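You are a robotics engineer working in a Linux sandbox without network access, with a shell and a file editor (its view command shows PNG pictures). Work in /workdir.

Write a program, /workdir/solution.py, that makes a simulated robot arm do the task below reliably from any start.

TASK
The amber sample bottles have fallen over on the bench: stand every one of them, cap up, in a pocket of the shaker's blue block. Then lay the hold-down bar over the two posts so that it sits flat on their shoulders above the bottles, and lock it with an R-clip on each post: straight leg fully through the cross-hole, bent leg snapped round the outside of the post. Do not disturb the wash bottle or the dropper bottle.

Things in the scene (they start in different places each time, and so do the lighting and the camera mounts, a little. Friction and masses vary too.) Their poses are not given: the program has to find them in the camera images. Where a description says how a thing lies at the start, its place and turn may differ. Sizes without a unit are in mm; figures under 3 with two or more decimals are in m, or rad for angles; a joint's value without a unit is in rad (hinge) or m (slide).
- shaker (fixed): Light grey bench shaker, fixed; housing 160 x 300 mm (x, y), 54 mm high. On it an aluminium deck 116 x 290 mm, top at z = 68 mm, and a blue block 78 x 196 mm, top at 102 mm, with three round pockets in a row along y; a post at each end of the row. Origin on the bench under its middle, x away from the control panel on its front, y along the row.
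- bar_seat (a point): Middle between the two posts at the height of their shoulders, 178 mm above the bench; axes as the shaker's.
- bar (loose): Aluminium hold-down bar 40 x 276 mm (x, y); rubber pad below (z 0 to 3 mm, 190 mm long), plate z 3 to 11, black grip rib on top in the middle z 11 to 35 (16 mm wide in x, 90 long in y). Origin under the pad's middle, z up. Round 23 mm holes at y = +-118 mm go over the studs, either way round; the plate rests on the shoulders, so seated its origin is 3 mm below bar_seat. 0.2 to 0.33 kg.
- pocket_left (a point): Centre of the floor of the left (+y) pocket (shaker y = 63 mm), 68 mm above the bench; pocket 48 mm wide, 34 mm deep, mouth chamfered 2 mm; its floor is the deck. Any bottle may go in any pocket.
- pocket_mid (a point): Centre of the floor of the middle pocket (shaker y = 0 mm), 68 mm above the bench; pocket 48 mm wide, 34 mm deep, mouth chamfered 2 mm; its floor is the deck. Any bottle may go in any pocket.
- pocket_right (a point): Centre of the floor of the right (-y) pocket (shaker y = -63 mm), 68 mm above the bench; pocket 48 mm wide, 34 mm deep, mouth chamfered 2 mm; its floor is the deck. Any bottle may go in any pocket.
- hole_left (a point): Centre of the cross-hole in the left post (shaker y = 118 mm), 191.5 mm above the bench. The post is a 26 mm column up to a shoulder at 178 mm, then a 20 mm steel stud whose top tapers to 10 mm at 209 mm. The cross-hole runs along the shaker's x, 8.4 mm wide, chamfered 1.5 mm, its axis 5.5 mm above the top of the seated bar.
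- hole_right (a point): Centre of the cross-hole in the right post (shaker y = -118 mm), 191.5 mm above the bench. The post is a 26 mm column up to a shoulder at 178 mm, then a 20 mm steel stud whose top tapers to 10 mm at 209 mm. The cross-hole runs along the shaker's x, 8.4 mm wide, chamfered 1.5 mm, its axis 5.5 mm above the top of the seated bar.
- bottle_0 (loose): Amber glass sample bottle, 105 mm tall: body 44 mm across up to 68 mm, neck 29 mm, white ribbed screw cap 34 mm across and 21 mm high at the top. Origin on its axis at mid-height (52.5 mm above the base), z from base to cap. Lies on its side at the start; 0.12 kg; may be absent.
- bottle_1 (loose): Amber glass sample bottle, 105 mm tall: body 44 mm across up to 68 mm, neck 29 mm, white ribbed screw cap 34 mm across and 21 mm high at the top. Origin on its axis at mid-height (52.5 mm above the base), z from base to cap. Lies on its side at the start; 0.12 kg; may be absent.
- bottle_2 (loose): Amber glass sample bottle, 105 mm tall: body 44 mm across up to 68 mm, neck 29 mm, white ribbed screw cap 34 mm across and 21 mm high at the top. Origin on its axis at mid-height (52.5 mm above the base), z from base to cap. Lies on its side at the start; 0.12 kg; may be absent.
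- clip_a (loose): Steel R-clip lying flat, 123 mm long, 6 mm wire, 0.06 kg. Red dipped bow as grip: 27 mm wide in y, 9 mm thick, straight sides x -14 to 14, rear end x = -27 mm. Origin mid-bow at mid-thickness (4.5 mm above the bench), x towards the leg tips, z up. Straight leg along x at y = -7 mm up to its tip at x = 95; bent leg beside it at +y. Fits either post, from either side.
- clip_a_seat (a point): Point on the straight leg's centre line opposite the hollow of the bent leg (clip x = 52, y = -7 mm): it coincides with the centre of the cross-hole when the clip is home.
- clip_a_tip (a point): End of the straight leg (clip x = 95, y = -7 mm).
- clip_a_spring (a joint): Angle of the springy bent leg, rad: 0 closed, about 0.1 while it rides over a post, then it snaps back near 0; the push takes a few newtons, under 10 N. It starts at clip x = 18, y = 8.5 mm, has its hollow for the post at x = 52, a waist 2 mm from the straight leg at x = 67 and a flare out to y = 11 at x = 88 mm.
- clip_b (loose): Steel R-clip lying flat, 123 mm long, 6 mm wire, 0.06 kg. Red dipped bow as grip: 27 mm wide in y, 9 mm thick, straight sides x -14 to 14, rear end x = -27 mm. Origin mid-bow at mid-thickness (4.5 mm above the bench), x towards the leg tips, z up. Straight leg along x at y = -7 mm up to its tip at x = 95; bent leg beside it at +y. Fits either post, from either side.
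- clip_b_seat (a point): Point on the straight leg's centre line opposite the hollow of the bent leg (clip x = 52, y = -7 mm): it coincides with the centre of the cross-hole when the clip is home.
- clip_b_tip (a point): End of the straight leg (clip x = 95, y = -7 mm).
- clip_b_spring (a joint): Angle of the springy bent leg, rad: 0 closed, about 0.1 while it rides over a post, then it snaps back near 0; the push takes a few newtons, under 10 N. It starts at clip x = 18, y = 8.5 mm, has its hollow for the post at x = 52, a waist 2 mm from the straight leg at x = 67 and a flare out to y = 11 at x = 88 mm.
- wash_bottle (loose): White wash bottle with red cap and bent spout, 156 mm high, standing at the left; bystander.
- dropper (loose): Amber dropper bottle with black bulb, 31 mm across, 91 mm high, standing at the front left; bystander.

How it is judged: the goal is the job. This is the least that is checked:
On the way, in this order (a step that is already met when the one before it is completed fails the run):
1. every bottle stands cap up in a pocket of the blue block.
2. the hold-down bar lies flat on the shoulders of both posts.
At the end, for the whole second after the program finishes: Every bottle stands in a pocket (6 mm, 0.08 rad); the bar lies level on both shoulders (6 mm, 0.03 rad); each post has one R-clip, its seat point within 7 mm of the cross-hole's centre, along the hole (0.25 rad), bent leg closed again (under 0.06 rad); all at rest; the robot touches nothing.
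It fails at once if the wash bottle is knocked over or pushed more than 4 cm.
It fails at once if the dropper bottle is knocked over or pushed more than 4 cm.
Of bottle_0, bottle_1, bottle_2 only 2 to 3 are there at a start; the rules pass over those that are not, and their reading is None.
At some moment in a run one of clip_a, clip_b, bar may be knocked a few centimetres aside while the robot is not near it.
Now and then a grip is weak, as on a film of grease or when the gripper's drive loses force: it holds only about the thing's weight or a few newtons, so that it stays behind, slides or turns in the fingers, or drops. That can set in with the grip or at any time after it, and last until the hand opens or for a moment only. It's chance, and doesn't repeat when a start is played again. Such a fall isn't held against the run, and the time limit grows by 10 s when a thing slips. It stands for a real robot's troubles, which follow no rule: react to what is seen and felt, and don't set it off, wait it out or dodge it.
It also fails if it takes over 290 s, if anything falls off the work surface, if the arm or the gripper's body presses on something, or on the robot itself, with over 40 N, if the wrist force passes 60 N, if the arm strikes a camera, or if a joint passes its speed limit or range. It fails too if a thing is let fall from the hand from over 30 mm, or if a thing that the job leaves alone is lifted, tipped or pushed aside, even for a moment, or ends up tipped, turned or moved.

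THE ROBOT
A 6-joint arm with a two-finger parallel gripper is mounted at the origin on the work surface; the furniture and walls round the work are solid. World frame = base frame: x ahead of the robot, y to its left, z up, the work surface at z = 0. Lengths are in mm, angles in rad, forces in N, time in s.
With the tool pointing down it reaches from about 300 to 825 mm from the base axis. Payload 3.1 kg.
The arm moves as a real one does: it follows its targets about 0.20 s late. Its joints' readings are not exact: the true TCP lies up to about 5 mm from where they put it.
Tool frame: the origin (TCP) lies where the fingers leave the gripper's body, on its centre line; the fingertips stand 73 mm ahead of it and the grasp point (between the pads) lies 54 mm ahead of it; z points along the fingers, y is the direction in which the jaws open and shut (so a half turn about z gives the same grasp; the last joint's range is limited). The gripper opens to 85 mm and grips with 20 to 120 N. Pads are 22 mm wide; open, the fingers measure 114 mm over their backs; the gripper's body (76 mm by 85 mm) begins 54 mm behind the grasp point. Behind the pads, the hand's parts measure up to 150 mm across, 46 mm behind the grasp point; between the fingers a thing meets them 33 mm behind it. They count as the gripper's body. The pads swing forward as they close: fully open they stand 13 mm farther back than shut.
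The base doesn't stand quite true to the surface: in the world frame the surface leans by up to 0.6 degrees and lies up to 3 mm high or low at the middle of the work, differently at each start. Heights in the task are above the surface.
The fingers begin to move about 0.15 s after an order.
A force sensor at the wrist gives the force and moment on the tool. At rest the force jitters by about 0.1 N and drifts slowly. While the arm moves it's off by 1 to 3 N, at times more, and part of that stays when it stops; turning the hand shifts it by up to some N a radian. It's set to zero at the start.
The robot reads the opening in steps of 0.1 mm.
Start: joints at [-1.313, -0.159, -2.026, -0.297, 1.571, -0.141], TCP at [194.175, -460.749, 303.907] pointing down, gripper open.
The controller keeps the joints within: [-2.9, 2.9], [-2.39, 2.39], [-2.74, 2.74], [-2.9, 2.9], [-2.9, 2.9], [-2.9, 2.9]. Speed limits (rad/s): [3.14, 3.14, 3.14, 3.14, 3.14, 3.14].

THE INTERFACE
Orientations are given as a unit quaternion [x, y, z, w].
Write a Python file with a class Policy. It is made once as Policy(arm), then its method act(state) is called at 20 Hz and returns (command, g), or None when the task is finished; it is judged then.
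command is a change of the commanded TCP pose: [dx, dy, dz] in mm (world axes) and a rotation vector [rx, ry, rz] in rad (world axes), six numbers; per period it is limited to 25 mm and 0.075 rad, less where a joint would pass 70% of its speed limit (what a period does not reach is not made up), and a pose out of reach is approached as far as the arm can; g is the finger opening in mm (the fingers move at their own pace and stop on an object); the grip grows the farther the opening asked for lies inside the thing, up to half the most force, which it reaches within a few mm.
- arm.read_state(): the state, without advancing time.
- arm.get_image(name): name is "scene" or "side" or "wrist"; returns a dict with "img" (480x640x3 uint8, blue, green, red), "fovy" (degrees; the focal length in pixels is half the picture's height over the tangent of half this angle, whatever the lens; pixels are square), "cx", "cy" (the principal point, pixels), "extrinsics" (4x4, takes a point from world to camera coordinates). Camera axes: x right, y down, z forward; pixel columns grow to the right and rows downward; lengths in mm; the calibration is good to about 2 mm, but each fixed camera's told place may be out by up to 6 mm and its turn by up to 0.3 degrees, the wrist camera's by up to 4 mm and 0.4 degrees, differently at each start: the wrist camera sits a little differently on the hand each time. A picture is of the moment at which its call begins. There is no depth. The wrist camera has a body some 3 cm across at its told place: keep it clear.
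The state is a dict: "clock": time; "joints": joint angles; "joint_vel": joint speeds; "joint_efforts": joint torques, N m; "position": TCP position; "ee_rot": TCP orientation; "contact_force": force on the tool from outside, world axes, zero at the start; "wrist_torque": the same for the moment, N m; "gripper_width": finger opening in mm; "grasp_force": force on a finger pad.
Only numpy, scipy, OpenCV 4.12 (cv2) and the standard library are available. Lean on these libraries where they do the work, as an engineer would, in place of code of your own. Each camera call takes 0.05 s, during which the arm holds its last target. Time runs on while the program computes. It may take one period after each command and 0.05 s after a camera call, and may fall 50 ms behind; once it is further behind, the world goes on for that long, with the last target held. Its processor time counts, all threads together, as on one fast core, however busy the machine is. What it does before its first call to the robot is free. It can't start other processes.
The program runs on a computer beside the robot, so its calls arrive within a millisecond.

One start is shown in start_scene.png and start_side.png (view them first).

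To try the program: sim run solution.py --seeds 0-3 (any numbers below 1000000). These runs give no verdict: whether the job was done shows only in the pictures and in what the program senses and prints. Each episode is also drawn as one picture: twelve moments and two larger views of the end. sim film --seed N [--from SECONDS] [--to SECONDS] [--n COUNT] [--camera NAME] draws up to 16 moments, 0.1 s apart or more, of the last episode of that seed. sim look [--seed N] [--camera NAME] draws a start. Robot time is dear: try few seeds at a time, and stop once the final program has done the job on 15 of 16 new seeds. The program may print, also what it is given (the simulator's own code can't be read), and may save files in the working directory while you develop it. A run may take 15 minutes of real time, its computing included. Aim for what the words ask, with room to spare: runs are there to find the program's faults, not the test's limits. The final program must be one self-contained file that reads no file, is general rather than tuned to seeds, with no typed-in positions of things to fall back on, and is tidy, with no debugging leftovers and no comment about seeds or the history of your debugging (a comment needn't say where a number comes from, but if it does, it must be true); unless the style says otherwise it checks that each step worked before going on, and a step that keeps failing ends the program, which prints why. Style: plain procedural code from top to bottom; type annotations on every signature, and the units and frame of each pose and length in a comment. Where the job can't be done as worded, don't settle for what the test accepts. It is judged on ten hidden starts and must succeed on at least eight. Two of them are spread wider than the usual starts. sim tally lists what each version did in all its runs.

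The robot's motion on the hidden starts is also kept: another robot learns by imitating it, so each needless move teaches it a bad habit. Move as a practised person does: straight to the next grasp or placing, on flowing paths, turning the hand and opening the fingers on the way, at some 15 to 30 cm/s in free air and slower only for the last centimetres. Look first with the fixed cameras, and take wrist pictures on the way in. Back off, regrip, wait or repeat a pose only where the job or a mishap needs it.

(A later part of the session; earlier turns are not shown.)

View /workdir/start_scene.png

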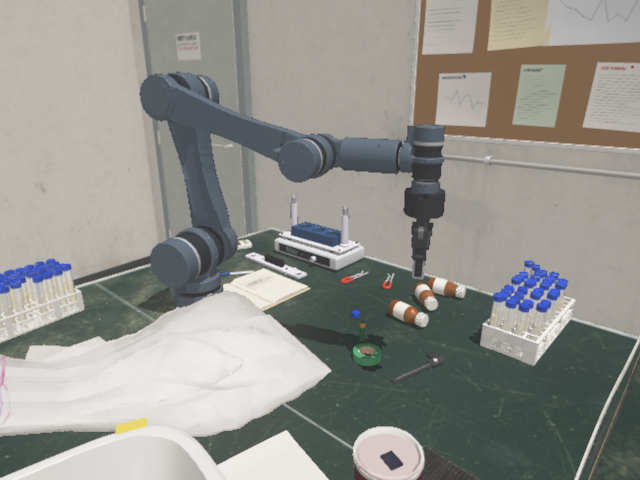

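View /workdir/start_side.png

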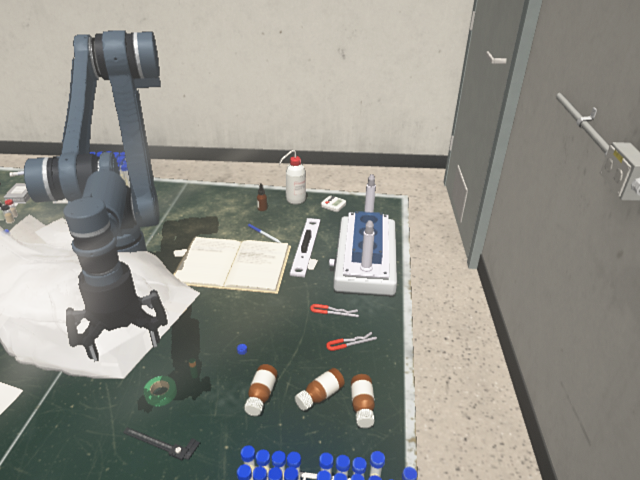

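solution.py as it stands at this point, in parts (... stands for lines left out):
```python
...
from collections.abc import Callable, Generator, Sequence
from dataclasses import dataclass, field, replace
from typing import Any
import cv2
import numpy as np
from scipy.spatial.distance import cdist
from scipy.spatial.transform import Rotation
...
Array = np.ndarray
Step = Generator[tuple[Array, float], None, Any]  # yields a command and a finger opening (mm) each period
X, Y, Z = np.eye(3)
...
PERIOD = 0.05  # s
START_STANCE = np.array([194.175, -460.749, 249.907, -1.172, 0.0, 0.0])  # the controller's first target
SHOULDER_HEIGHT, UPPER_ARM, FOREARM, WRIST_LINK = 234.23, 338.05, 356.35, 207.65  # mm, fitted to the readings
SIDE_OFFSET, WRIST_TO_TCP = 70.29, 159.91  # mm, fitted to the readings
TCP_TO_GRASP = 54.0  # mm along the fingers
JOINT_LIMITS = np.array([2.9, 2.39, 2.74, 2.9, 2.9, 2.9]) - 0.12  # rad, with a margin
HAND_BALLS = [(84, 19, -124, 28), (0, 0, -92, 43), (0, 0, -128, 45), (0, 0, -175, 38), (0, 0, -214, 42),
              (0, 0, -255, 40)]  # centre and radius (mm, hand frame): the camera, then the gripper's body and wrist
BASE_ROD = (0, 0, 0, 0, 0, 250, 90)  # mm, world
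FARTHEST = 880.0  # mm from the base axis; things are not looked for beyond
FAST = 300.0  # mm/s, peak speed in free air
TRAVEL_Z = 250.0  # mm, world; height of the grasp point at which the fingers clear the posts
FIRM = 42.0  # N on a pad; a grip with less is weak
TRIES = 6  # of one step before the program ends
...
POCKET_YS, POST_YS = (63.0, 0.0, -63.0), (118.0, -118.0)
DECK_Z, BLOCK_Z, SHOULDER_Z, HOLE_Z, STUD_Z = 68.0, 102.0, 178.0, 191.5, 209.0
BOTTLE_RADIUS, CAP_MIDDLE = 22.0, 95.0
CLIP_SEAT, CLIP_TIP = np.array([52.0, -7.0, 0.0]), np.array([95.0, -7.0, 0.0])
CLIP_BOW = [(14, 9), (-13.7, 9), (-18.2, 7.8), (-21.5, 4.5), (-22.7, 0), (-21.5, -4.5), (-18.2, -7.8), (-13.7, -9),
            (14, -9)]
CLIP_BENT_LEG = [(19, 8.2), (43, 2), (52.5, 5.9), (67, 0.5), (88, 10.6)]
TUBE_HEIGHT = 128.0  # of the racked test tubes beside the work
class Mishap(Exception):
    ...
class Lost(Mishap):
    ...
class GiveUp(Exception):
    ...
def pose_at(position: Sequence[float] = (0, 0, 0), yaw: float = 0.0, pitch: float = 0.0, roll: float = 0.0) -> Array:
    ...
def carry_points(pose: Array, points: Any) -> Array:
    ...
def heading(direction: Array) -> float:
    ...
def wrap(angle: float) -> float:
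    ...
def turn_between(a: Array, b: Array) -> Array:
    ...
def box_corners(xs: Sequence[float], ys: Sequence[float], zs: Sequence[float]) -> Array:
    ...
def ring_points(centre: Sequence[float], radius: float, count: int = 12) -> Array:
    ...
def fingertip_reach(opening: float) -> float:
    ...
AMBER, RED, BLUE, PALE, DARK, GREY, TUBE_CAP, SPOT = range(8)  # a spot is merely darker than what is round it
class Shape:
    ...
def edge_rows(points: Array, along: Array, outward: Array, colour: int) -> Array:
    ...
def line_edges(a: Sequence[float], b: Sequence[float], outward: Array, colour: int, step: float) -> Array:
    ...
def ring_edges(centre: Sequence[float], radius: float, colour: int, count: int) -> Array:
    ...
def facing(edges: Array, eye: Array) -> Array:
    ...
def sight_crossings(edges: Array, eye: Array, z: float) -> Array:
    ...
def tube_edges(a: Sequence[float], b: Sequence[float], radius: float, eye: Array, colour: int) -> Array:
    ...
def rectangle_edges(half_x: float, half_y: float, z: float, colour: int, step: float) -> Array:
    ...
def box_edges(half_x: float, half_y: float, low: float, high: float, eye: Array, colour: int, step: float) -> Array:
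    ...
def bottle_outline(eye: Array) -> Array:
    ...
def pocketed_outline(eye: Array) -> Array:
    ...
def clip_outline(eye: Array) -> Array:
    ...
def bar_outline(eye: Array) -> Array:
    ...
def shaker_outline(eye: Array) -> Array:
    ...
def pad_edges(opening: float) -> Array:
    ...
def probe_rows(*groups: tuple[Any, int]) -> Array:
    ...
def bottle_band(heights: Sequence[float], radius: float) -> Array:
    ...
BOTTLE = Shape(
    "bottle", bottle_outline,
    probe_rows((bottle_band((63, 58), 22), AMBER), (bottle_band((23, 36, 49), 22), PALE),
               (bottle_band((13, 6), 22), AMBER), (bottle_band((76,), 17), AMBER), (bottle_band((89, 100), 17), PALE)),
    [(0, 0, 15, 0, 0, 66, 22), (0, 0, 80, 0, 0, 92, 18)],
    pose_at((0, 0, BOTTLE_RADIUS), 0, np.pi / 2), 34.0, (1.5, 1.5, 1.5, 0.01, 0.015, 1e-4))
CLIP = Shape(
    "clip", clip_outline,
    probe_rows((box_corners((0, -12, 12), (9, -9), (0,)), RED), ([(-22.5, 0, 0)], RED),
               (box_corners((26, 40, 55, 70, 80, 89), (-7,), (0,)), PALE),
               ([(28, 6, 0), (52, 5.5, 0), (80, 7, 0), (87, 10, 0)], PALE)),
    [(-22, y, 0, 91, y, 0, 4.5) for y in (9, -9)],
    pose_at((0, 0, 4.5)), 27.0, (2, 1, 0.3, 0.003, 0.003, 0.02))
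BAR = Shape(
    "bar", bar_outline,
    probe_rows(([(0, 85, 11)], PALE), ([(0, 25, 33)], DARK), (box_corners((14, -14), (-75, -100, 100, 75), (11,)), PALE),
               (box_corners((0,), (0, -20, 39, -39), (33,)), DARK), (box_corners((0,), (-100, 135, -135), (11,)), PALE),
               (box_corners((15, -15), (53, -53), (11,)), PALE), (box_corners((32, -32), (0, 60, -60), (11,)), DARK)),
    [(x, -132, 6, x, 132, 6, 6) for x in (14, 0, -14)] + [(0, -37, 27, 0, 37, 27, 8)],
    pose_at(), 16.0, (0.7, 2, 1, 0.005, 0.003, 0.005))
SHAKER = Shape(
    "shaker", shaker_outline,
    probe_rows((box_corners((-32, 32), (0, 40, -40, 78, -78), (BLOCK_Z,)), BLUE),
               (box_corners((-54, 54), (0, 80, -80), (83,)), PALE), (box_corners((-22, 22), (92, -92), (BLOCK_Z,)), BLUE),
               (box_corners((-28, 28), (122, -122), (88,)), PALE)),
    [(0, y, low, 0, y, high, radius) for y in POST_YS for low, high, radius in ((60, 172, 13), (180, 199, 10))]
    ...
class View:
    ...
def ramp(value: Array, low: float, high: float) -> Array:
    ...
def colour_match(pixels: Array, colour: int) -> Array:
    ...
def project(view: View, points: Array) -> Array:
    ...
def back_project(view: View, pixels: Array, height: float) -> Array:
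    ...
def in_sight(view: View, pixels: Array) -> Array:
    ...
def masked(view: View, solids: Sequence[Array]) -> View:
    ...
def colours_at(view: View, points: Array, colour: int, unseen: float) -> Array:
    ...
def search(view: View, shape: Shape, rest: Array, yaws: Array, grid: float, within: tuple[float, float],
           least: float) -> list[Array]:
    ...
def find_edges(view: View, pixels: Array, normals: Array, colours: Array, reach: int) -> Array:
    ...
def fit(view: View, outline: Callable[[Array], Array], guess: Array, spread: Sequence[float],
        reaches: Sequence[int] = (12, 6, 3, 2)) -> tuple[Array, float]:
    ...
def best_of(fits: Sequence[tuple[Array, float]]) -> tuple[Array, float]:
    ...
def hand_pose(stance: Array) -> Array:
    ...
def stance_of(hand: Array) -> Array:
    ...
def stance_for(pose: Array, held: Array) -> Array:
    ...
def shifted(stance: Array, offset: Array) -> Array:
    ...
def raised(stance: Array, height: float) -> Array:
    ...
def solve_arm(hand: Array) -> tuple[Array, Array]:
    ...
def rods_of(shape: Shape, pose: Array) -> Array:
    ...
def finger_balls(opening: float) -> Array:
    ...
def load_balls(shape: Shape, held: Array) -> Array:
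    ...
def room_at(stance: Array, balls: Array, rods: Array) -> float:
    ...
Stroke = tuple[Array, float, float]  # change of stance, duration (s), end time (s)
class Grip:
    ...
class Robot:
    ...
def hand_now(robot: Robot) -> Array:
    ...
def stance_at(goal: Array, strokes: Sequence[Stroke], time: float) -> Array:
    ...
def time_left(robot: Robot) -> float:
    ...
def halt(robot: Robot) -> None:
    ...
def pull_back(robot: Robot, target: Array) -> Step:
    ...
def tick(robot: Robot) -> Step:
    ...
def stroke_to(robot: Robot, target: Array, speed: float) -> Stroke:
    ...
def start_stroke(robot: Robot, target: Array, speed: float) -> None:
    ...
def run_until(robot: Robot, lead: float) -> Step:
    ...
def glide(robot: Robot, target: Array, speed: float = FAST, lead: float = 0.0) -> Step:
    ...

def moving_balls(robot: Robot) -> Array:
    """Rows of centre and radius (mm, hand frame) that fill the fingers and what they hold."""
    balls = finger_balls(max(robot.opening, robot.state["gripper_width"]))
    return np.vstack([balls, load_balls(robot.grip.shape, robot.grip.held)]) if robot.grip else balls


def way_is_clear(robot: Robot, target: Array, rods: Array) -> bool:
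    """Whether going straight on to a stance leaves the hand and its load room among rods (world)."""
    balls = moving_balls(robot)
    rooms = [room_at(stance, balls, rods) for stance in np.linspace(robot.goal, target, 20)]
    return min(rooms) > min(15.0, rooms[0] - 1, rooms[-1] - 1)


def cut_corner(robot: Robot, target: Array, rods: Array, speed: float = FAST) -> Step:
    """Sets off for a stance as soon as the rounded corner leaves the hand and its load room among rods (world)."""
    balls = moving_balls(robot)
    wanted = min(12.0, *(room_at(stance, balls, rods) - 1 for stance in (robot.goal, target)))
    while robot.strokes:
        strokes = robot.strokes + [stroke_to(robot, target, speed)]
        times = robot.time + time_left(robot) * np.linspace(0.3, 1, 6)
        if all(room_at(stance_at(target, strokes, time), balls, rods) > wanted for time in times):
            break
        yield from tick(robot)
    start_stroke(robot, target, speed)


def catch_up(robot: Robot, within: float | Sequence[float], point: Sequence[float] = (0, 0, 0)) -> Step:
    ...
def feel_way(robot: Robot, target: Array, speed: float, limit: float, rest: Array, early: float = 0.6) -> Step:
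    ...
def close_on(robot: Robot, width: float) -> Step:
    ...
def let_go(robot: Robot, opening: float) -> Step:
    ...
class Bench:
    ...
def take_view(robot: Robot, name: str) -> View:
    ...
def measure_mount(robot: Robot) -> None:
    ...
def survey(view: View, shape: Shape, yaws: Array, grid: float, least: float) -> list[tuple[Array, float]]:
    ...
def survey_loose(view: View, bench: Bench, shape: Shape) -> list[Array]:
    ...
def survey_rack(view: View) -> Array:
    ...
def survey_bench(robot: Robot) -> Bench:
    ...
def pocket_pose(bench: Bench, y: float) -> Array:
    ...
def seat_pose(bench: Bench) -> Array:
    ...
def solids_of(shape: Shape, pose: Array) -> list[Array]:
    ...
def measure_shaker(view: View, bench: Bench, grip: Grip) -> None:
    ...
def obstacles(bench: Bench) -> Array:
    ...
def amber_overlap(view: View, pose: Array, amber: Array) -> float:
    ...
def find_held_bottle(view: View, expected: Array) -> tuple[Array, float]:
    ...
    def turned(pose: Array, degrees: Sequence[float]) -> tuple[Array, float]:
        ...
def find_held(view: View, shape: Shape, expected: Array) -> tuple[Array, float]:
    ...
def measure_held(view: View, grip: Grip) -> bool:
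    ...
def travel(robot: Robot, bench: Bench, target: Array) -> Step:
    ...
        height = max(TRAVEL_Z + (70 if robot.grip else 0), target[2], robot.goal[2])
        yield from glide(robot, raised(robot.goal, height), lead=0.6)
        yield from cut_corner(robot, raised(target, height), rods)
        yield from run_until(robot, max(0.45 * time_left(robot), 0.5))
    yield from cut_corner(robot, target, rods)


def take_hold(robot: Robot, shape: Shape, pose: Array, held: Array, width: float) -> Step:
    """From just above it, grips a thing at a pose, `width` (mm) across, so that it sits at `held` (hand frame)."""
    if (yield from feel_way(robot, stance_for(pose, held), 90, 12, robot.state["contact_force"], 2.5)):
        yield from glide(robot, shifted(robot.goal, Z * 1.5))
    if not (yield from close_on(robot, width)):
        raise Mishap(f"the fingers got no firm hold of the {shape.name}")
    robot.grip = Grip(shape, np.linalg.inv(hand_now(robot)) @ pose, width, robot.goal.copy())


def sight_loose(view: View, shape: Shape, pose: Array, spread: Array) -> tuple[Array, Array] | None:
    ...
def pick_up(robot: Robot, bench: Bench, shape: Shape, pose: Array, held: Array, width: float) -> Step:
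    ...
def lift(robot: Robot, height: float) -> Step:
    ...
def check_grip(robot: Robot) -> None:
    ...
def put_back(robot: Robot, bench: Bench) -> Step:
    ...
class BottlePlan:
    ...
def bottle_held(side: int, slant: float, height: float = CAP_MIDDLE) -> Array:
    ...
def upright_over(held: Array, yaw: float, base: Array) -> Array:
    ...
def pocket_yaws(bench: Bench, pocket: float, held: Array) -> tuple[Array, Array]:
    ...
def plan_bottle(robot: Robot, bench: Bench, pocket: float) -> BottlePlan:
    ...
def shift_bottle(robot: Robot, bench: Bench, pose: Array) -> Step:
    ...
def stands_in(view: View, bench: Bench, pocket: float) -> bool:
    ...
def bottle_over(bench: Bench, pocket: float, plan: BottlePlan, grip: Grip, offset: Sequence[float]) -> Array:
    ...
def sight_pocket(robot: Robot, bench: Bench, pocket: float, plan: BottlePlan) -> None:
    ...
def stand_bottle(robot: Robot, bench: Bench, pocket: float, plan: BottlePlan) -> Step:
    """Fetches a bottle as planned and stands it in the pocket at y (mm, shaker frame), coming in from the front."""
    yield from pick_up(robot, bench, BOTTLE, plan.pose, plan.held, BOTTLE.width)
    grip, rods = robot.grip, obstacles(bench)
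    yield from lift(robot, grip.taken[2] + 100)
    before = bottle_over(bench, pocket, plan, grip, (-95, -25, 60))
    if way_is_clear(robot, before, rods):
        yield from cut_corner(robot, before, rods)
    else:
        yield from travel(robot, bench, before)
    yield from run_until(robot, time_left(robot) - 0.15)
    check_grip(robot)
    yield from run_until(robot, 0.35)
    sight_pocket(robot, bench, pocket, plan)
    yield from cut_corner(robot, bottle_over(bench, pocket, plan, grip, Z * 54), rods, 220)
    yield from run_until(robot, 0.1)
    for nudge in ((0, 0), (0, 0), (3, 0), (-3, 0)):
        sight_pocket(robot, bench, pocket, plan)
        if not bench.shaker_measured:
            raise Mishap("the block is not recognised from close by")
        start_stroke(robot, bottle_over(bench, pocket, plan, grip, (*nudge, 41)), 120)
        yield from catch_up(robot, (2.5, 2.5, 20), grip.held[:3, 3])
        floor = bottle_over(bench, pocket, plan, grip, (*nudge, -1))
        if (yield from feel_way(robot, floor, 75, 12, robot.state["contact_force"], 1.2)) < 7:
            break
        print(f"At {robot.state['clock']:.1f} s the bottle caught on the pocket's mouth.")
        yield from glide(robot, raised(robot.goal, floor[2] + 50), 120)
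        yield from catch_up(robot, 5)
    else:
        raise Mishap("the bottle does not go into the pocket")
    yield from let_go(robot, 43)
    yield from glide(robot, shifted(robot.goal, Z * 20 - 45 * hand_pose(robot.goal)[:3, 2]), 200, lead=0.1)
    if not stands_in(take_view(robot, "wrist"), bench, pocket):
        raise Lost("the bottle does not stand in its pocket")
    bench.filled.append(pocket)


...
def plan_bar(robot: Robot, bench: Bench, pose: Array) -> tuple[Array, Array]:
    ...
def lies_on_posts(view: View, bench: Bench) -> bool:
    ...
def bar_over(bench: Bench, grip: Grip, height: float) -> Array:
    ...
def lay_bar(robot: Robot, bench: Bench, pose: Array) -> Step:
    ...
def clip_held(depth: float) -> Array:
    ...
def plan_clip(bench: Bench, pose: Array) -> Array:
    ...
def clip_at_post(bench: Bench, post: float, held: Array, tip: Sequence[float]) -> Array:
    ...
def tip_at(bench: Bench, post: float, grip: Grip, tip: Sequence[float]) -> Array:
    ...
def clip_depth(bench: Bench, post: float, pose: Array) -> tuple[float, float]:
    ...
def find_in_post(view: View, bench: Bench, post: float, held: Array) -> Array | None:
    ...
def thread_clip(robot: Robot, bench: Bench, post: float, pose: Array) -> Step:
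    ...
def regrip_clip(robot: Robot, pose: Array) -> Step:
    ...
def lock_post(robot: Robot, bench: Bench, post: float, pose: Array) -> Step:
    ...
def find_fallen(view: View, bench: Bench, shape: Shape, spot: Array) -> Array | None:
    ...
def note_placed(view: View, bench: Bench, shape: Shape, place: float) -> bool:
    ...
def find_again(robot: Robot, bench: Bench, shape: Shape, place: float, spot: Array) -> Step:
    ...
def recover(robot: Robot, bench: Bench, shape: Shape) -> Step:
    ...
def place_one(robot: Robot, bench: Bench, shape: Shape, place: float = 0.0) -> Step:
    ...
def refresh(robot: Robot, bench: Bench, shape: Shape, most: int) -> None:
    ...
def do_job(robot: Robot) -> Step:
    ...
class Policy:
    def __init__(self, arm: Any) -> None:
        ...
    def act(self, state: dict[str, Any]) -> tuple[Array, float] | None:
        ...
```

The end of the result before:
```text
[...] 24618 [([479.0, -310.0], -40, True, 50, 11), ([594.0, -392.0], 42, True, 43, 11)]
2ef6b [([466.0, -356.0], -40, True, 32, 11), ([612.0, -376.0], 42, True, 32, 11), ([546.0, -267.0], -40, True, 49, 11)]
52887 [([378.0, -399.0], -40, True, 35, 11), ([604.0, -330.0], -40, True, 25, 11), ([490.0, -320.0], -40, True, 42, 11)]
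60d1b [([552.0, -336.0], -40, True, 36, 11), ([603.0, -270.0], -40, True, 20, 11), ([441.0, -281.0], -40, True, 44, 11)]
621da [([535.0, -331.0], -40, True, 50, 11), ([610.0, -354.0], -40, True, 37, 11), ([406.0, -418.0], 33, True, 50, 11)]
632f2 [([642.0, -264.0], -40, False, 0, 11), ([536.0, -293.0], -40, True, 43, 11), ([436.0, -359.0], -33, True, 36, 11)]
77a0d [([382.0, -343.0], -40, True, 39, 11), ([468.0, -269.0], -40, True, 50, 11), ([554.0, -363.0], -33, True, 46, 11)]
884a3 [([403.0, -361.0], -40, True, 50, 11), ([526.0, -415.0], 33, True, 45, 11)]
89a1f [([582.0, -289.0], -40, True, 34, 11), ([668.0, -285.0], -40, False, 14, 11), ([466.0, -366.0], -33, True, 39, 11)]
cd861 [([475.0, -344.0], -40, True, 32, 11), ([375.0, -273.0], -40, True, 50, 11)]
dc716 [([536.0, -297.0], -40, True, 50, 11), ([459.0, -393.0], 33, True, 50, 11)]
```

```bash
cd /workdir && python3 - <<'E'
s=open('solution.py').read()
def rep(a,b):
    global s
    assert s.count(a)==1,(s.count(a),a)
    s=s.replace(a,b)
a=s.index('def way_is_clear');b=s.index('def cut_corner')
s=s[:a]+'''def way_is_clear(robot: Robot, stops: Sequence[Array], rods: Array) -> bool:
    """Whether going on in straight lines through some stances leaves the hand and its load room among rods (world)."""
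    balls = moving_balls(robot)
    way = np.vstack([np.linspace(a, b, 20) for a, b in zip([robot.goal, *stops], stops)])
    rooms = [room_at(stance, balls, rods) for stance in way]
    return min(rooms) > min(18.0, rooms[0] - 1, rooms[-1] - 1)


'''+s[b:]
rep('''    before = bottle_over(bench, pocket, plan, grip, (-95, -25, 60))
    if way_is_clear(robot, before, rods):
        yield from cut_corner(robot, before, rods)
    else:
        yield from travel(robot, bench, before)
''','''    yield from carry(robot, bench, bottle_over(bench, pocket, plan, grip, (-95, -25, 60)))
''')
rep('''def take_hold(''','''def carry(robot: Robot, bench: Bench, target: Array) -> Step:
    """Sets off for a stance in front of the shaker: straight, else in a curve round the posts, else over them."""
    rods = obstacles(bench)
    wide = shifted((robot.goal + target) / 2, -60 * bench.shaker[:3, 0])
    if not way_is_clear(robot, [target], rods):
        if not way_is_clear(robot, [wide, target], rods):
            return (yield from travel(robot, bench, target))
        yield from cut_corner(robot, wide, rods)
        yield from run_until(robot, 0.55 * time_left(robot))
    yield from cut_corner(robot, target, rods)


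def take_hold(''')
open('solution.py','w').write(s)
E
python3 rep.py 3d173 s 47.5 50.6 | cut -c1-125; python3 rep.py 3d173 f 40 48 | cut -c1-150;  python3 rep.py 3d173 s 11.7 14.5 | cut -c1-125
```

```text
47.53 [ 317.3 -223.2  252.2] [ 29.5  63.6 -15.1] F [-1.   0.6 -1.9] w45.0 g0 pick_up:969 run_until:647
47.58 [ 324.1 -210.   251.6] [ 29.1  63.  -23.5] F [-1.3 -0.8 -0.6] w45.0 g0 pick_up:969 run_until:647
47.63 [ 330.3 -196.5  249.1] [ 29.2  61.6 -32. ] F [-1.3 -0.7 -0.1] w45.0 g0 pick_up:969 run_until:647
47.68 [ 336.4 -183.2  244.6] [ 29.   60.2 -39.9] F [-0.7  0.4 -0.9] w45.0 g0 pick_up:969 run_until:647
47.73 [ 343.  -170.4  240. ] [ 28.3  59.  -48.9] F [-1.8  0.7  0.5] w45.0 g0 pick_up:969 run_until:647
47.78 [ 350.  -157.8  233.6] [ 27.   57.5 -56.8] F [-0.9 -0.6  0.6] w45.0 g0 pick_up:969 run_until:647
47.83 [ 356.6 -145.   224.4] [ 25.7  55.4 -62.5] F [-1.4 -0.   0.9] w45.0 g0 pick_up:969 run_until:647
47.88 [ 363.3 -132.2  213.7] [ 24.2  52.7 -66.8] F [-0.9 -0.5 -0.7] w45.0 g0 pick_up:969 run_until:647
47.93 [ 370.  -119.3  201.6] [ 22.4  49.4 -69.5] F [ 0.1  0.7 -0.3] w45.0 g0 pick_up:969 run_until:647
47.98 [ 376.5 -106.9  188.6] [ 20.4  46.1 -70.6] F [-1.4 -0.3 -1.6] w45.0 g0 pick_up:969 run_until:647
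48.03 [382.1 -96.2 174.7] [ 19.1  43.7 -70.1] F [-1.7  1.  -1.3] w45.0 g0 pick_up:969 run_until:647
48.08 [387.5 -85.7 160.6] [ 17.6  41.  -68.1] F [-2.  -0.4 -0.6] w45.0 g0 pick_up:969 run_until:647
48.13 [392.6 -75.7 146.3] [ 16.1  38.  -64.4] F [-2.3  1.1 -0.5] w45.0 g0 pick_up:969 run_until:647
48.18 [397.2 -66.2 132.5] [ 14.6  34.7 -59.1] F [-1.   0.6 -0.3] w45.0 g0 pick_up:969 run_until:647
48.23 [401.4 -57.2 119.2] [ 13.2  31.2 -52.1] F [-1.2  0.  -0.8] w45.0 g0 pick_up:969 run_until:647
48.28 [405.2 -48.9 106.9] [ 11.   28.6 -44.3] F [-1.4  0.9 -0.3] w45.0 g0 glide:653 run_until:647
48.38 [410.9 -34.4  86.7] [  5.5  20.2 -26.6] F [-1.7  0.2 -1.9] w45.0 g0 glide:653 run_until:647
48.43 [413. -29.  80.] [  3.3  19.8 -21.4] F [-1.2  0.9 -1. ] w45.0 g0 glide:653 run_until:647
48.48 [414.7 -23.9  74.7] [  2.   17.2 -18.2] F [-0.6  0.8 -0.8] w45.0 g0 glide:653 run_until:647
48.58 [416.4 -14.   67. ] [  0.7   8.1 -15.4] F [-1.7  0.9 -1.2] w45.0 g0 take_hold:934 feel_way:700
48.63 [417.1 -10.5  64.7] [  0.    4.6 -20.5] F [-1.9  0.1 -0.4] w45.0 g0 take_hold:934 feel_way:700
48.68 [417.7  -8.   62.3] [ -0.6   2.  -26. ] F [-1.9  0.6 -0.4] w45.0 g0 take_hold:934 feel_way:700
48.73 [418.2  -6.2  58.9] [ -1.1   0.3 -29.2] F [-1.8  0.5  0. ] w45.0 g0 take_hold:934 feel_way:700
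48.78 [418.5  -4.9  54.3] [ -1.4  -1.  -29.1] F [-1.2  0.8 -0.4] w45.0 g0 take_hold:934 feel_way:700
48.83 [418.6  -4.1  48.6] [ -1.6  -1.8 -27.5] F [-0.9  0.4 -0.3] w45.0 g0 take_hold:934 feel_way:700
48.88 [418.5  -3.6  42.6] [ -1.5  -2.4 -24.6] F [-1.8  0.6 -0.7] w45.0 g0 take_hold:934 feel_way:700
48.93 [418.4  -3.2  36.9] [ -1.4  -2.7 -20.6] F [-1.4  0.4 -0.9] w45.0 g0 take_hold:934 feel_way:700
48.98 [418.4  -3.   31.8] [ -1.3  -2.9 -15.6] F [-1.4 -0.5 -0.8] w45.0 g0 take_hold:934 feel_way:700
49.03 [418.3  -2.9  27.4] [ -1.2  -3.1 -11.2] F [-1.5  0.2 -1.4] w45.0 g0 take_hold:934 feel_way:700
49.08 [418.1  -2.8  23.9] [-1.1 -3.1 -7.8] F [-1.9  0.3 -1.2] w45.0 g0 take_hold:934 feel_way:700
49.13 [418.1  -2.8  21.5] [-1.  -3.1 -5.4] F [-1.6 -0.1 -0.8] w45.0 g0 take_hold:934 feel_way:700
49.18 [418.   -3.   19.9] [-0.9 -2.9 -3.7] F [-1.5 -0.  -0.6] w45.0 g0 take_hold:934 feel_way:700
49.23 [417.9  -3.2  18.8] [-0.8 -2.8 -2.6] F [-1.4  0.1 -0.5] w45.0 g0 take_hold:934 feel_way:700
49.28 [417.8  -3.3  18. ] [-0.7 -2.6 -1.8] F [-1.5  0.3 -0.3] w45.0 g0 take_hold:936 close_on:708
49.33 [417.7  -3.4  17.5] [-0.6 -2.5 -1.3] F [-1.5  0.3 -0.4] w45.0 g0 take_hold:936 close_on:708
49.38 [417.6  -3.5  17.1] [-0.5 -2.4 -1. ] F [-1.4  0.4 -0.2] w45.0 g0 take_hold:936 close_on:708
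49.43 [417.5  -3.7  16.9] [-0.4 -2.2 -0.7] F [-1.5  0.6 -0.3] w45.0 g0 take_hold:936 close_on:708
49.48 [417.4  -4.1  16.7] [-0.3 -1.8 -0.5] F [-1.5  0.5 -0.4] w39.1 g0 take_hold:936 close_on:708
49.53 [417.3  -4.5  16.5] [-0.3 -1.5 -0.4] F [-1.6  0.4 -0.5] w31.7 g0 take_hold:936 close_on:708
49.58 [417.4  -4.9  16.7] [-0.4 -1.  -0.5] F [-3.1  0.6  5.4] w24.8 g56 take_hold:936 close_on:708
49.63 [417.6  -5.1  16.7] [-0.5 -0.9  0.9] F [-1.2  0.9  2.2] w24.7 g60 thread_clip:1274 lift:993
49.68 [417.6  -5.2  16.8] [-0.6 -0.8  5.1] F [-1.6  1.3  2. ] w24.7 g60 thread_clip:1274 lift:993
49.73 [417.6  -5.4  16.8] [-0.6 -0.6 11.8] F [-1.5  0.9  1.8] w24.7 g60 thread_clip:1274 lift:993
49.78 [417.5  -5.5  16.8] [-0.5 -0.4 20.6] F [-0.9  0.4  0.4] w24.7 g59 thread_clip:1274 lift:993
49.83 [416.5  -5.9  17.5] [ 0.5 -0.  30.5] F [-1.4  0.3 -2.5] w24.7 g59 thread_clip:1274 lift:993
49.88 [415.9  -6.3  20.4] [ 1.1  0.3 39.8] F [-2.1 -0.2 -2.4] w24.7 g59 thread_clip:1274 lift:993
49.93 [415.6  -6.7  25.5] [ 1.4  0.8 48.1] F [-1.4 -0.1 -2. ] w24.7 g59 thread_clip:1274 lift:993
49.98 [414.8  -7.1  31.9] [ 3.8  1.8 55.8] F [-1.3 -0.2 -2.3] w24.7 g59 thread_clip:1278 run_until:647
50.08 [413.7  -7.4  48.6] [ 9.1  3.5 53.9] F [-2.2  0.3 -0.7] w24.7 g59 thread_clip:1278 run_until:647
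50.13 [413.8  -7.4  56.8] [14.6  5.5 60.7] F [-1.7  0.6 -1.6] w24.7 g59 thread_clip:1278 run_until:647
50.18 [414.1  -7.4  65.5] [20.6  7.8 66.8] F [-2.3  0.9 -2.3] w24.7 g59 thread_clip:1278 run_until:647
50.23 [416.2  -7.6  76.1] [25.8 10.  70.3] F [-2.6 -0.2 -1.7] w24.7 g59 thread_clip:1281 run_until:647
50.28 [419.9  -7.3  88.3] [29.5 10.9 71.1] F [-3.3 -0.1 -1.5] w24.7 g59 thread_clip:1281 run_until:647
50.33 [424.7  -6.2 101.3] [29.2 10.3 70.1] F [-2.6  0.4 -2.8] w24.7 g59 thread_clip:1281 run_until:647
50.38 [430.3  -5.  114.7] [24.   9.1 68. ] F [-1.8 -0.1 -1.5] w24.7 g59 thread_clip:1281 run_until:647
50.43 [436.3  -3.9 128. ] [18.   7.9 64.4] F [-2.   0.2 -0.4] w24.7 g59 thread_clip:1281 run_until:647
50.48 [441.6  -3.  141. ] [12.7  7.  59.2] F [-1.9  0.1 -0.2] w24.7 g59 thread_clip:1281 run_until:647
50.53 [445.6  -2.3 153.3] [ 9.8  6.3 52.2] F [-1.6 -0.  -1.1] w24.7 g59 thread_clip:1285 catch_up:679
42.21 v37 clip_o find_in_post/note_placed/find_ q=0.03 [540.2   5.8 182.8   1.1  -6.4  -0. ] d [ 0.5  0.5  0.1  0.3 -0.  -0. ]
42.21 v37 clip_o find_in_post/note_placed/find_ q=0.05 [534.4   5.3 182.    0.6  -6.3   0. ] d [ 0.6  0.1  0.  -0.2  0.  -0. ]
42.21 v37 clip_o find_in_post/note_placed/find_ q=0.04 [528.    4.3 181.2   0.1  -6.3   0.2] d [ 0.2 -0.8 -0.2 -0.7  0.1  0. ]
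42.21 v37 clip_o find_in_post/note_placed/find_ q=0.07 [522.2   4.5 180.5   0.5  -6.2   0.1] d [ 0.2 -0.5 -0.2 -0.3  0.1  0. ]
42.21 v37 clip_o find_in_post/note_placed/find_ q=0.05 [516.7   4.7 179.8   0.1  -6.1   0.1] d [ 0.8 -0.3 -0.3 -0.7  0.2 -0. ]
42.21 v37 clip_o find_in_post/note_placed/find_ q=0.13 [507.8   3.4 179.4   0.8  -6.6   0.1] d [-2.2 -1.4  0.3 -0.1 -0.3  0. ]
42.21 v37 clip_o find_in_post/note_placed/find_ q=0.13 [502.1   3.7 178.5  -0.   -6.7   0.2] d [-1.9 -1.1  0.  -0.8 -0.3  0.1]
42.21 v37 clip_o find_in_post/note_placed/find_ q=0.07 [498.1   4.  178.    1.   -6.2  -0. ] d [ 0.1 -0.7  0.   0.2  0.2 -0.1]
42.21 v37 clip_o find_in_post/note_placed/find_ q=0.11 [491.8   4.2 177.7   0.7  -6.3   0.1] d [-0.3 -0.4  0.4 -0.1  0.1 -0. ]
42.21 v37 clip_o find_in_post/note_placed/find_ q=0.05 [ 539.7   -8.8  182.7    1.2   -6.4 -180. ] d [-0.3  0.1 -0.1 -0.4  0.1  0. ]
42.21 v37 clip_o find_in_post/note_placed/find_ q=0.04 [ 534.    -8.6  182.     1.    -6.3 -180. ] d [ 0.  -0.2  0.  -0.2 -0.  -0. ]
42.21 v37 clip_o find_in_post/note_placed/find_ q=0.05 [ 527.7   -9.   181.4    0.8   -6.4 -179.9] d [-0.4  0.1 -0.1  0.   0.1  0. ]
42.21 v37 clip_o find_in_post/note_placed/find_ q=0.06 [ 521.9   -9.1  180.6    0.7   -6.3 -179.9] d [-0.2  0.1  0.1  0.2 -0.1 -0. ]
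42.21 v37 clip_o find_in_post/note_placed/find_ q=0.06 [517.   -9.5 179.8   1.9  -6.6 179.9] d [ 0.9  0.5  0.3 -1.   0.3 -0. ]
42.21 v37 clip_o find_in_post/note_placed/find_ q=0.12 [ 508.1   -9.2  179.     1.4   -6.8 -180. ] d [-2.1  0.1  0.1 -0.6  0.4  0. ]
42.21 v37 clip_o find_in_post/note_placed/find_ q=0.07 [502.9  -9.4 178.2   1.6  -7.  180. ] d [-1.4  0.2  0.4 -0.8  0.6  0. ]
42.21 v37 clip_o find_in_post/note_placed/find_ q=0.08 [ 497.7   -9.8  178.     1.    -6.3 -179.9] d [-0.5  0.5 -0.1 -0.2 -0.   0. ]
42.21 v37 clip_o find_in_post/note_placed/find_ q=0.12 [ 491.8  -10.3  177.6   -0.3   -6.2 -179.8] d [-0.4  0.9 -0.3  1.1 -0.1  0. ]
42.21 v37 clip_o find_fallen/find_again/place_o q=0.19 [396.3   3.3   5.3 145.1  -1.1  -0.2] d [ 3.8  1.   0.8  5.  -1.1 -0.2]
42.21 v37 clip_o find_fallen/find_again/place_o q=0.22 [405.2  -1.8   2.1 158.8  -0.9 179.9] d [ 2.6 -1.7  2.4 -8.9  0.9 -0.1]
42.21 v37 clip_o find_fallen/find_again/place_o q=0.33 [ 413.    -5.     5.  -175.8   19.2   -0.2] d [-6.7  4.1 -1.9 -0.8 -3.7  0.1]
42.21 v37 clip_o find_fallen/find_again/place_o q=0.50 [ 410.    -4.4   -2.8  173.8   14.3 -178.9] d [-1.2 -0.6  8.1  1.1  8.6  1.6]
42.21 v37 clip_o find_fallen/find_again/place_o q=0.16 [396.5   2.6   8.7 142.8 -24.6  -4.3] d [ 2.9  0.   3.7  7.  -1.8 -1.3]
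42.21 v37 clip_o find_fallen/find_again/place_o q=0.15 [ 397.9    2.8   10.7  142.5  -23.3 -178.4] d [ 3.4  2.2 -5.6 -2.3  0.4  2.6]
42.21 v37 clip_o find_fallen/find_again/place_o q=0.38 [388.   -4.3   3.  178.8  48.6 173.1] d [ 8.5  1.3 -8.6  0.8 -2.8 -6. ]
42.21 v37 clip_o find_fallen/find_again/place_o q=0.21 [400.3   1.1   7.4 133.2 -45.6   3.4] d [ 7.4  1.9 -1.4 -2.6  0.2  0.7]
42.21 v37 clip_o find_fallen/find_again/place_o q=0.39 [411.4  -3.9   4.3 163.7 -44.4 178.2] d [ 0.5  1.4 -1.1 -2.6 -1.4  0.9]
42.21 v37 clip_o find_fallen/find_again/place_o q=0.19 [412.5   2.   37.7 146.8  -0.9  -0.8] d [ 8.3  2.  -1.8  4.3 -0.9 -0.8]
42.21 v37 clip_o find_fallen/find_again/place_o q=0.12 [411.1   3.9  37.  137.4  -2.  178.7] d [ 4.3 -0.4  2.4 -2.4  2.  -1.3]
42.21 v37 clip_o find_fallen/find_again/place_o q=0.38 [410.7  -3.1  25.8 175.   11.1  16.2] d [ 14.9  -0.1  -8.2  10.  -11.5  12.2]
42.21 v37 clip_o find_fallen/find_again/place_o q=0.33 [ 423.6   -4.8   34.   166.2   22.2 -179.8] d [ 0.9  0.8  5.2 -1.2  0.7 -0.2]
42.21 v37 clip_o find_fallen/find_again/place_o q=0.17 [414.    1.3  43.7 146.9 -25.   -2.2] d [ 4.4  0.7  3.1  9.3 -2.4  1.8]
42.21 v37 clip_o find_fallen/find_again/place_o q=0.09 [ 413.6    2.3   40.3  135.6  -23.2 -179.9] d [ 2.7 -0.8 -0.1 -0.5  0.3  0.3]
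42.21 v37 clip_o find_fallen/find_again/place_o q=0.47 [407.5  -4.9  12.5 178.9  40.7 165.8] d [ 24.3   0.6  11.7   0.8   5.1 -13.5]
42.21 v37 clip_o find_fallen/find_again/place_o q=0.20 [418.4  -1.1  41.  134.3 -47.2   1.4] d [ 2.5  1.2  1.6  2.4 -1.4  3.9]
42.21 v37 clip_o find_fallen/find_again/place_o q=0.13 [ 415.2    1.    40.3  121.1  -45.4 -179.6] d [ 0.9 -1.6 -2.1  1.  -0.4 -0.7]
42.21 v37 clip_o find_fallen/find_again/place_o q=0.15 [430.3  -0.1  72.3 148.3   0.6  -1.4] d [ 8.   1.8 -2.2  3.3  0.6 -1.4]
42.21 v37 clip_o find_fallen/find_again/place_o q=0.31 [430.7  -4.5  62.4 167.   -1.  178.9] d [-0.   0.8 12.1 -2.   1.  -1.1]
42.21 v37 clip_o find_fallen/find_again/place_o q=0.15 [429.9   1.4  76.8 148.1  15.6   1.1] d [ 5.8 -0.5  5.3  3.  -7.2 -0.1]
42.21 v37 clip_o find_fallen/find_again/place_o q=0.50 [427.5  -5.7  34.6 178.   22.8 166.5] d [ 25.6  -0.2  32.1   1.9   0.1 -12.7]
42.21 v37 clip_o find_fallen/find_again/place_o q=0.13 [428.2   0.8  76.3 149.4 -24.9  -4.2] d [ 6.8 -0.4 -0.5  2.4 -2.  -3.1]
42.21 v37 clip_o find_fallen/find_again/place_o q=0.31 [428.1  -3.9  58.1 164.8 -24.8 168.9] d [-1.4 -1.1 16.8 -6.1  2.  -8.5]
42.21 v37 clip_o find_fallen/find_again/place_o q=0.31 [426.6  -7.2  64.1 176.1  42.  179.1] d [ 9.6 -2.1  3.1 -0.8  3.8 -1.7]
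42.21 v37 clip_o find_fallen/find_again/place_o q=0.17 [428.7  -0.4  73.1 141.5 -46.4   0.1] d [ 5.   1.7 -5.2  1.  -0.6  1.1]
42.21 v37 clip_o find_fallen/find_again/place_o q=0.28 [434.6  -5.3  58.3 155.5 -54.5 167.5] d [-9.4 -3.1 11.6 -6.2  9.1 -4.9]
42.21 v37 clip_o find_fallen/find_again/place_o q=0.28 [444.9  -4.5 101.7 167.6   8.3 177.1] d [ 1.7  0.4  7.8 -2.6 -8.3 -2.9]
42.21 v37 clip_o find_fallen/find_again/place_o q=0.22 [440.8  -3.8  97.6 165.1 -19.6 177.5] d [ 2.1 -1.3 13.4 -4.8 -3.2 -0.6]
42.21 v37 clip_o find_fallen/find_again/place_o q=0.14 [443.9  -2.2 106.1 146.3 -42.  -16. ] d [  1.9   2.   -4.9   6.    3.6 -10.3]
42.21 v37 clip_o find_fallen/find_again/place_o q=0.13 [445.6  -0.2 109.1 130.2 -44.  177.4] d [ 2.3  0.5  1.  -0.1 -1.8 -2.5]
11.70 [ 453.7 -386.1   23.1] [-0.3  0.1 -0.4] F [-3.2 -2.2  1.5] w32.0 g62 take_hold:936 close_on:708
11.75 [ 453.8 -386.1   23.2] [-0.4  0.1  1.2] F [-3.  -2.3  1.3] w32.0 g60 stand_bottle:1131 lift:993
11.80 [ 453.8 -386.1   23.2] [-0.4  0.1  6.2] F [-2.8 -1.6  0.9] w32.0 g60 stand_bottle:1131 lift:993
11.85 [ 453.8 -386.1   23.2] [-0.4  0.1 13.6] F [-2.9 -1.8  0.8] w32.0 g60 stand_bottle:1131 lift:993
11.90 [ 453.8 -386.1   23.2] [-0.4  0.1 23.2] F [-2.1 -2.2  0.2] w32.0 g60 stand_bottle:1131 lift:993
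11.95 [ 453.4 -385.7   23.2] [ 0.  -0.3 34. ] F [-0.7 -2.4 -1.3] w32.4 g49 stand_bottle:1131 lift:993
12.00 [ 451.6 -383.7   24. ] [ 1.8 -2.3 11.2] F [-2.2 -1.1 -3.6] w33.0 g24 pull_back:596 run_until:647
12.05 [ 450.3 -382.1   28. ] [ 3.1 -3.9 -1.3] F [-3.5 -0.6 -3.8] w33.1 g22 pull_back:596 run_until:647
12.10 [ 451.5 -383.3   34.1] [ 1.9 -2.8 -8.6] F [-3.1 -1.3 -0.1] w33.1 g22 put_back:1012 feel_way:700
12.15 [ 453.2 -384.6   36.8] [  0.3  -1.4 -13.4] F [-1.7 -2.9  1.2] w33.1 g22 put_back:1012 feel_way:700
12.20 [ 453.  -383.8   34.9] [  0.4  -2.3 -12.7] F [-4.1 -0.4 -2.9] w33.1 g21 put_back:1012 feel_way:700
12.25 [ 454.7 -385.    34.4] [ -1.2  -1.  -12.2] F [-2.8 -1.5 -0.6] w33.1 g21 put_back:1012 feel_way:700
12.30 [ 456.1 -386.    33.3] [ -2.7  -0.  -11.1] F [-2.7 -2.  -0.2] w33.1 g21 put_back:1012 feel_way:700
12.35 [ 456.6 -385.8   30.8] [-3.1 -0.3 -8.6] F [-2.1 -1.8 -1.5] w33.1 g21 put_back:1012 feel_way:700
12.40 [ 456.4 -385.3   28.5] [-3.  -0.7 -6.4] F [-1.9 -1.3 -1.3] w33.1 g21 put_back:1012 feel_way:700
12.45 [ 455.7 -385.6   26.8] [-2.3 -0.5 -4.6] F [-2.1 -1.7 -1.9] w33.1 g21 put_back:1012 feel_way:700
12.50 [ 455.3 -386.    25.8] [-1.9 -0.  -3.6] F [-1.8 -1.7  0.1] w33.1 g21 put_back:1012 feel_way:700
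12.55 [ 455.2 -386.3   25.2] [-1.8  0.3 -3. ] F [-1.8 -2.1  0.5] w33.1 g21 put_back:1012 feel_way:700
12.60 [ 454.9 -386.5   24.6] [-1.4  0.4 -2.4] F [-1.7 -2.   0.5] w33.1 g21 put_back:1012 feel_way:700
12.65 [ 454.5 -386.5   24. ] [-1.   0.4 -1.8] F [-1.8 -2.3  0.5] w33.1 g21 put_back:1012 feel_way:700
12.70 [ 454.1 -386.5   23.5] [-0.7  0.4 -1.3] F [-2.  -2.   0.4] w33.1 g22 recover:1410 let_go:719
12.75 [ 453.9 -386.4   23.2] [-0.5  0.4 -1. ] F [-1.9 -2.4  0.4] w33.1 g22 recover:1410 let_go:719
12.80 [ 453.8 -386.4   23. ] [-0.3  0.4 -0.8] F [-2.  -2.3  0.5] w33.1 g22 recover:1410 let_go:719
12.85 [ 453.7 -386.4   22.8] [-0.2  0.3 -0.6] F [-2.  -2.3  0.4] w33.1 g22 recover:1410 let_go:719
12.90 [ 453.4 -386.1   22.3] [0.  0.  1.7] F [-2.2 -1.4 -1.2] w39.0 g0 glide:653 run_until:647
12.95 [ 453.2 -385.8   21.9] [ 0.2 -0.2  6.8] F [-2.2 -1.4 -1.3] w43.8 g0 glide:653 run_until:647
13.00 [ 453.3 -385.9   22. ] [ 0.2 -0.2 13.6] F [-2.3 -1.5 -1.1] w43.9 g0 glide:653 run_until:647
13.05 [ 453.3 -385.9   22. ] [ 0.1 -0.2 22. ] F [-2.3 -1.6 -1. ] w43.9 g0 glide:653 run_until:647
13.10 [ 452.9 -385.4   21.9] [ 0.6 -0.7 31.2] F [-1.7 -2.4 -1.2] w43.9 g0 glide:653 run_until:647
13.15 [ 451.4 -383.5   22.9] [ 2.  -2.5 39.2] F [-2.1 -1.6 -2.7] w43.9 g0 glide:653 run_until:647
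13.20 [ 450.6 -382.2   26.9] [ 2.9 -3.8 43.4] F [-3.1 -0.7 -2.7] w43.9 g0 glide:653 run_until:647
13.25 [ 450.7 -382.5   33.9] [ 2.7 -3.5 43. ] F [-3.3 -1.6 -2.3] w43.9 g0 glide:653 run_until:647
13.30 [ 451.5 -383.5   42.7] [ 1.9 -2.7 37. ] F [-3.2 -2.6 -1.1] w43.9 g0 glide:653 run_until:647
13.40 [ 452.2 -384.5   58.4] [ 1.1 -1.9 19.4] F [-2.9 -2.  -0. ] w43.9 g0 glide:653 run_until:647
13.45 [ 452.4 -384.7   64.3] [ 0.6 -1.7  8.8] F [-2.2 -1.6 -0.6] w43.9 g0 glide:653 run_until:647
13.55 [ 452.8 -385.3   71.8] [-0.4 -0.6 -5.2] F [-2.8 -1.8 -1.1] w49.9 g0 take_hold:934 feel_way:700
13.60 [ 453.1 -385.6   73.4] [ -0.7  -0.3 -14.3] F [-2.4 -1.8 -1.1] w52.0 g0 take_hold:934 feel_way:700
13.65 [ 453.  -385.5   73.2] [ -0.6  -0.4 -22.4] F [-2.  -1.6 -1.2] w52.0 g0 take_hold:934 feel_way:700
13.70 [ 453.2 -386.    72.9] [ -0.8   0.1 -29.5] F [-3.2 -0.9 -2.2] w52.0 g0 take_hold:934 feel_way:700
13.75 [ 454.8 -388.6   72.8] [ -2.4   2.7 -34.6] F [-2.4 -2.6  1.9] w52.0 g0 take_hold:934 feel_way:700
13.80 [ 455.1 -389.3   68.2] [ -2.8   3.4 -34.4] F [-2.5 -2.5  1.2] w52.0 g0 take_hold:934 feel_way:700
13.85 [ 454.1 -388.2   60.1] [ -1.7   2.2 -30.5] F [-2.7 -2.3 -1.6] w52.0 g0 take_hold:934 feel_way:700
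13.90 [ 453.3 -387.2   52.5] [ -0.9   1.3 -26.1] F [-2.6 -1.6 -2. ] w52.0 g0 take_hold:934 feel_way:700
13.95 [ 453.  -386.9   46.1] [ -0.7   0.9 -22. ] F [-2.7 -1.5 -1.2] w52.0 g0 take_hold:934 feel_way:700
14.00 [ 452.9 -386.7   40.5] [ -0.6   0.8 -17.3] F [-2.8 -1.2 -1. ] w52.0 g0 take_hold:934 feel_way:700
14.05 [ 452.7 -386.5   35.6] [ -0.4   0.6 -12.4] F [-3.5 -1.1 -0.9] w52.0 g0 take_hold:934 feel_way:700
14.10 [ 452.5 -386.2   31.5] [-0.2  0.3 -8.3] F [-3.  -1.3 -1.5] w52.0 g0 take_hold:934 feel_way:700
14.15 [ 452.4 -386.1   28.6] [-0.1  0.2 -5.4] F [-3.  -1.6 -1.3] w52.0 g0 take_hold:934 feel_way:700
14.20 [ 452.4 -386.1   26.6] [-0.1  0.1 -3.5] F [-2.5 -1.5 -1.6] w52.0 g0 take_hold:934 feel_way:700
14.25 [ 452.4 -386.1   25.5] [-0.1  0.2 -2.3] F [-2.5 -1.5 -1.3] w52.0 g0 take_hold:936 close_on:708
14.30 [ 452.5 -386.2   24.8] [-0.1  0.2 -1.6] F [-2.3 -1.5 -1.1] w52.0 g0 take_hold:936 close_on:708
14.35 [ 452.5 -386.2   24.3] [-0.2  0.2 -1.1] F [-2.3 -1.6 -1.1] w52.0 g0 take_hold:936 close_on:708
14.40 [ 452.5 -386.2   24. ] [-0.2  0.2 -0.8] F [-2.4 -1.7 -1.1] w52.0 g0 take_hold:936 close_on:708
14.45 [ 452.5 -386.2   23.8] [-0.1  0.2 -0.6] F [-2.4 -1.5 -1.2] w46.1 g0 take_hold:936 close_on:708
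14.50 [ 452.5 -386.1   23.7] [-0.1  0.2 -0.5] F [-2.4 -1.5 -1.1] w38.7 g0 take_hold:936 close_on:708
```

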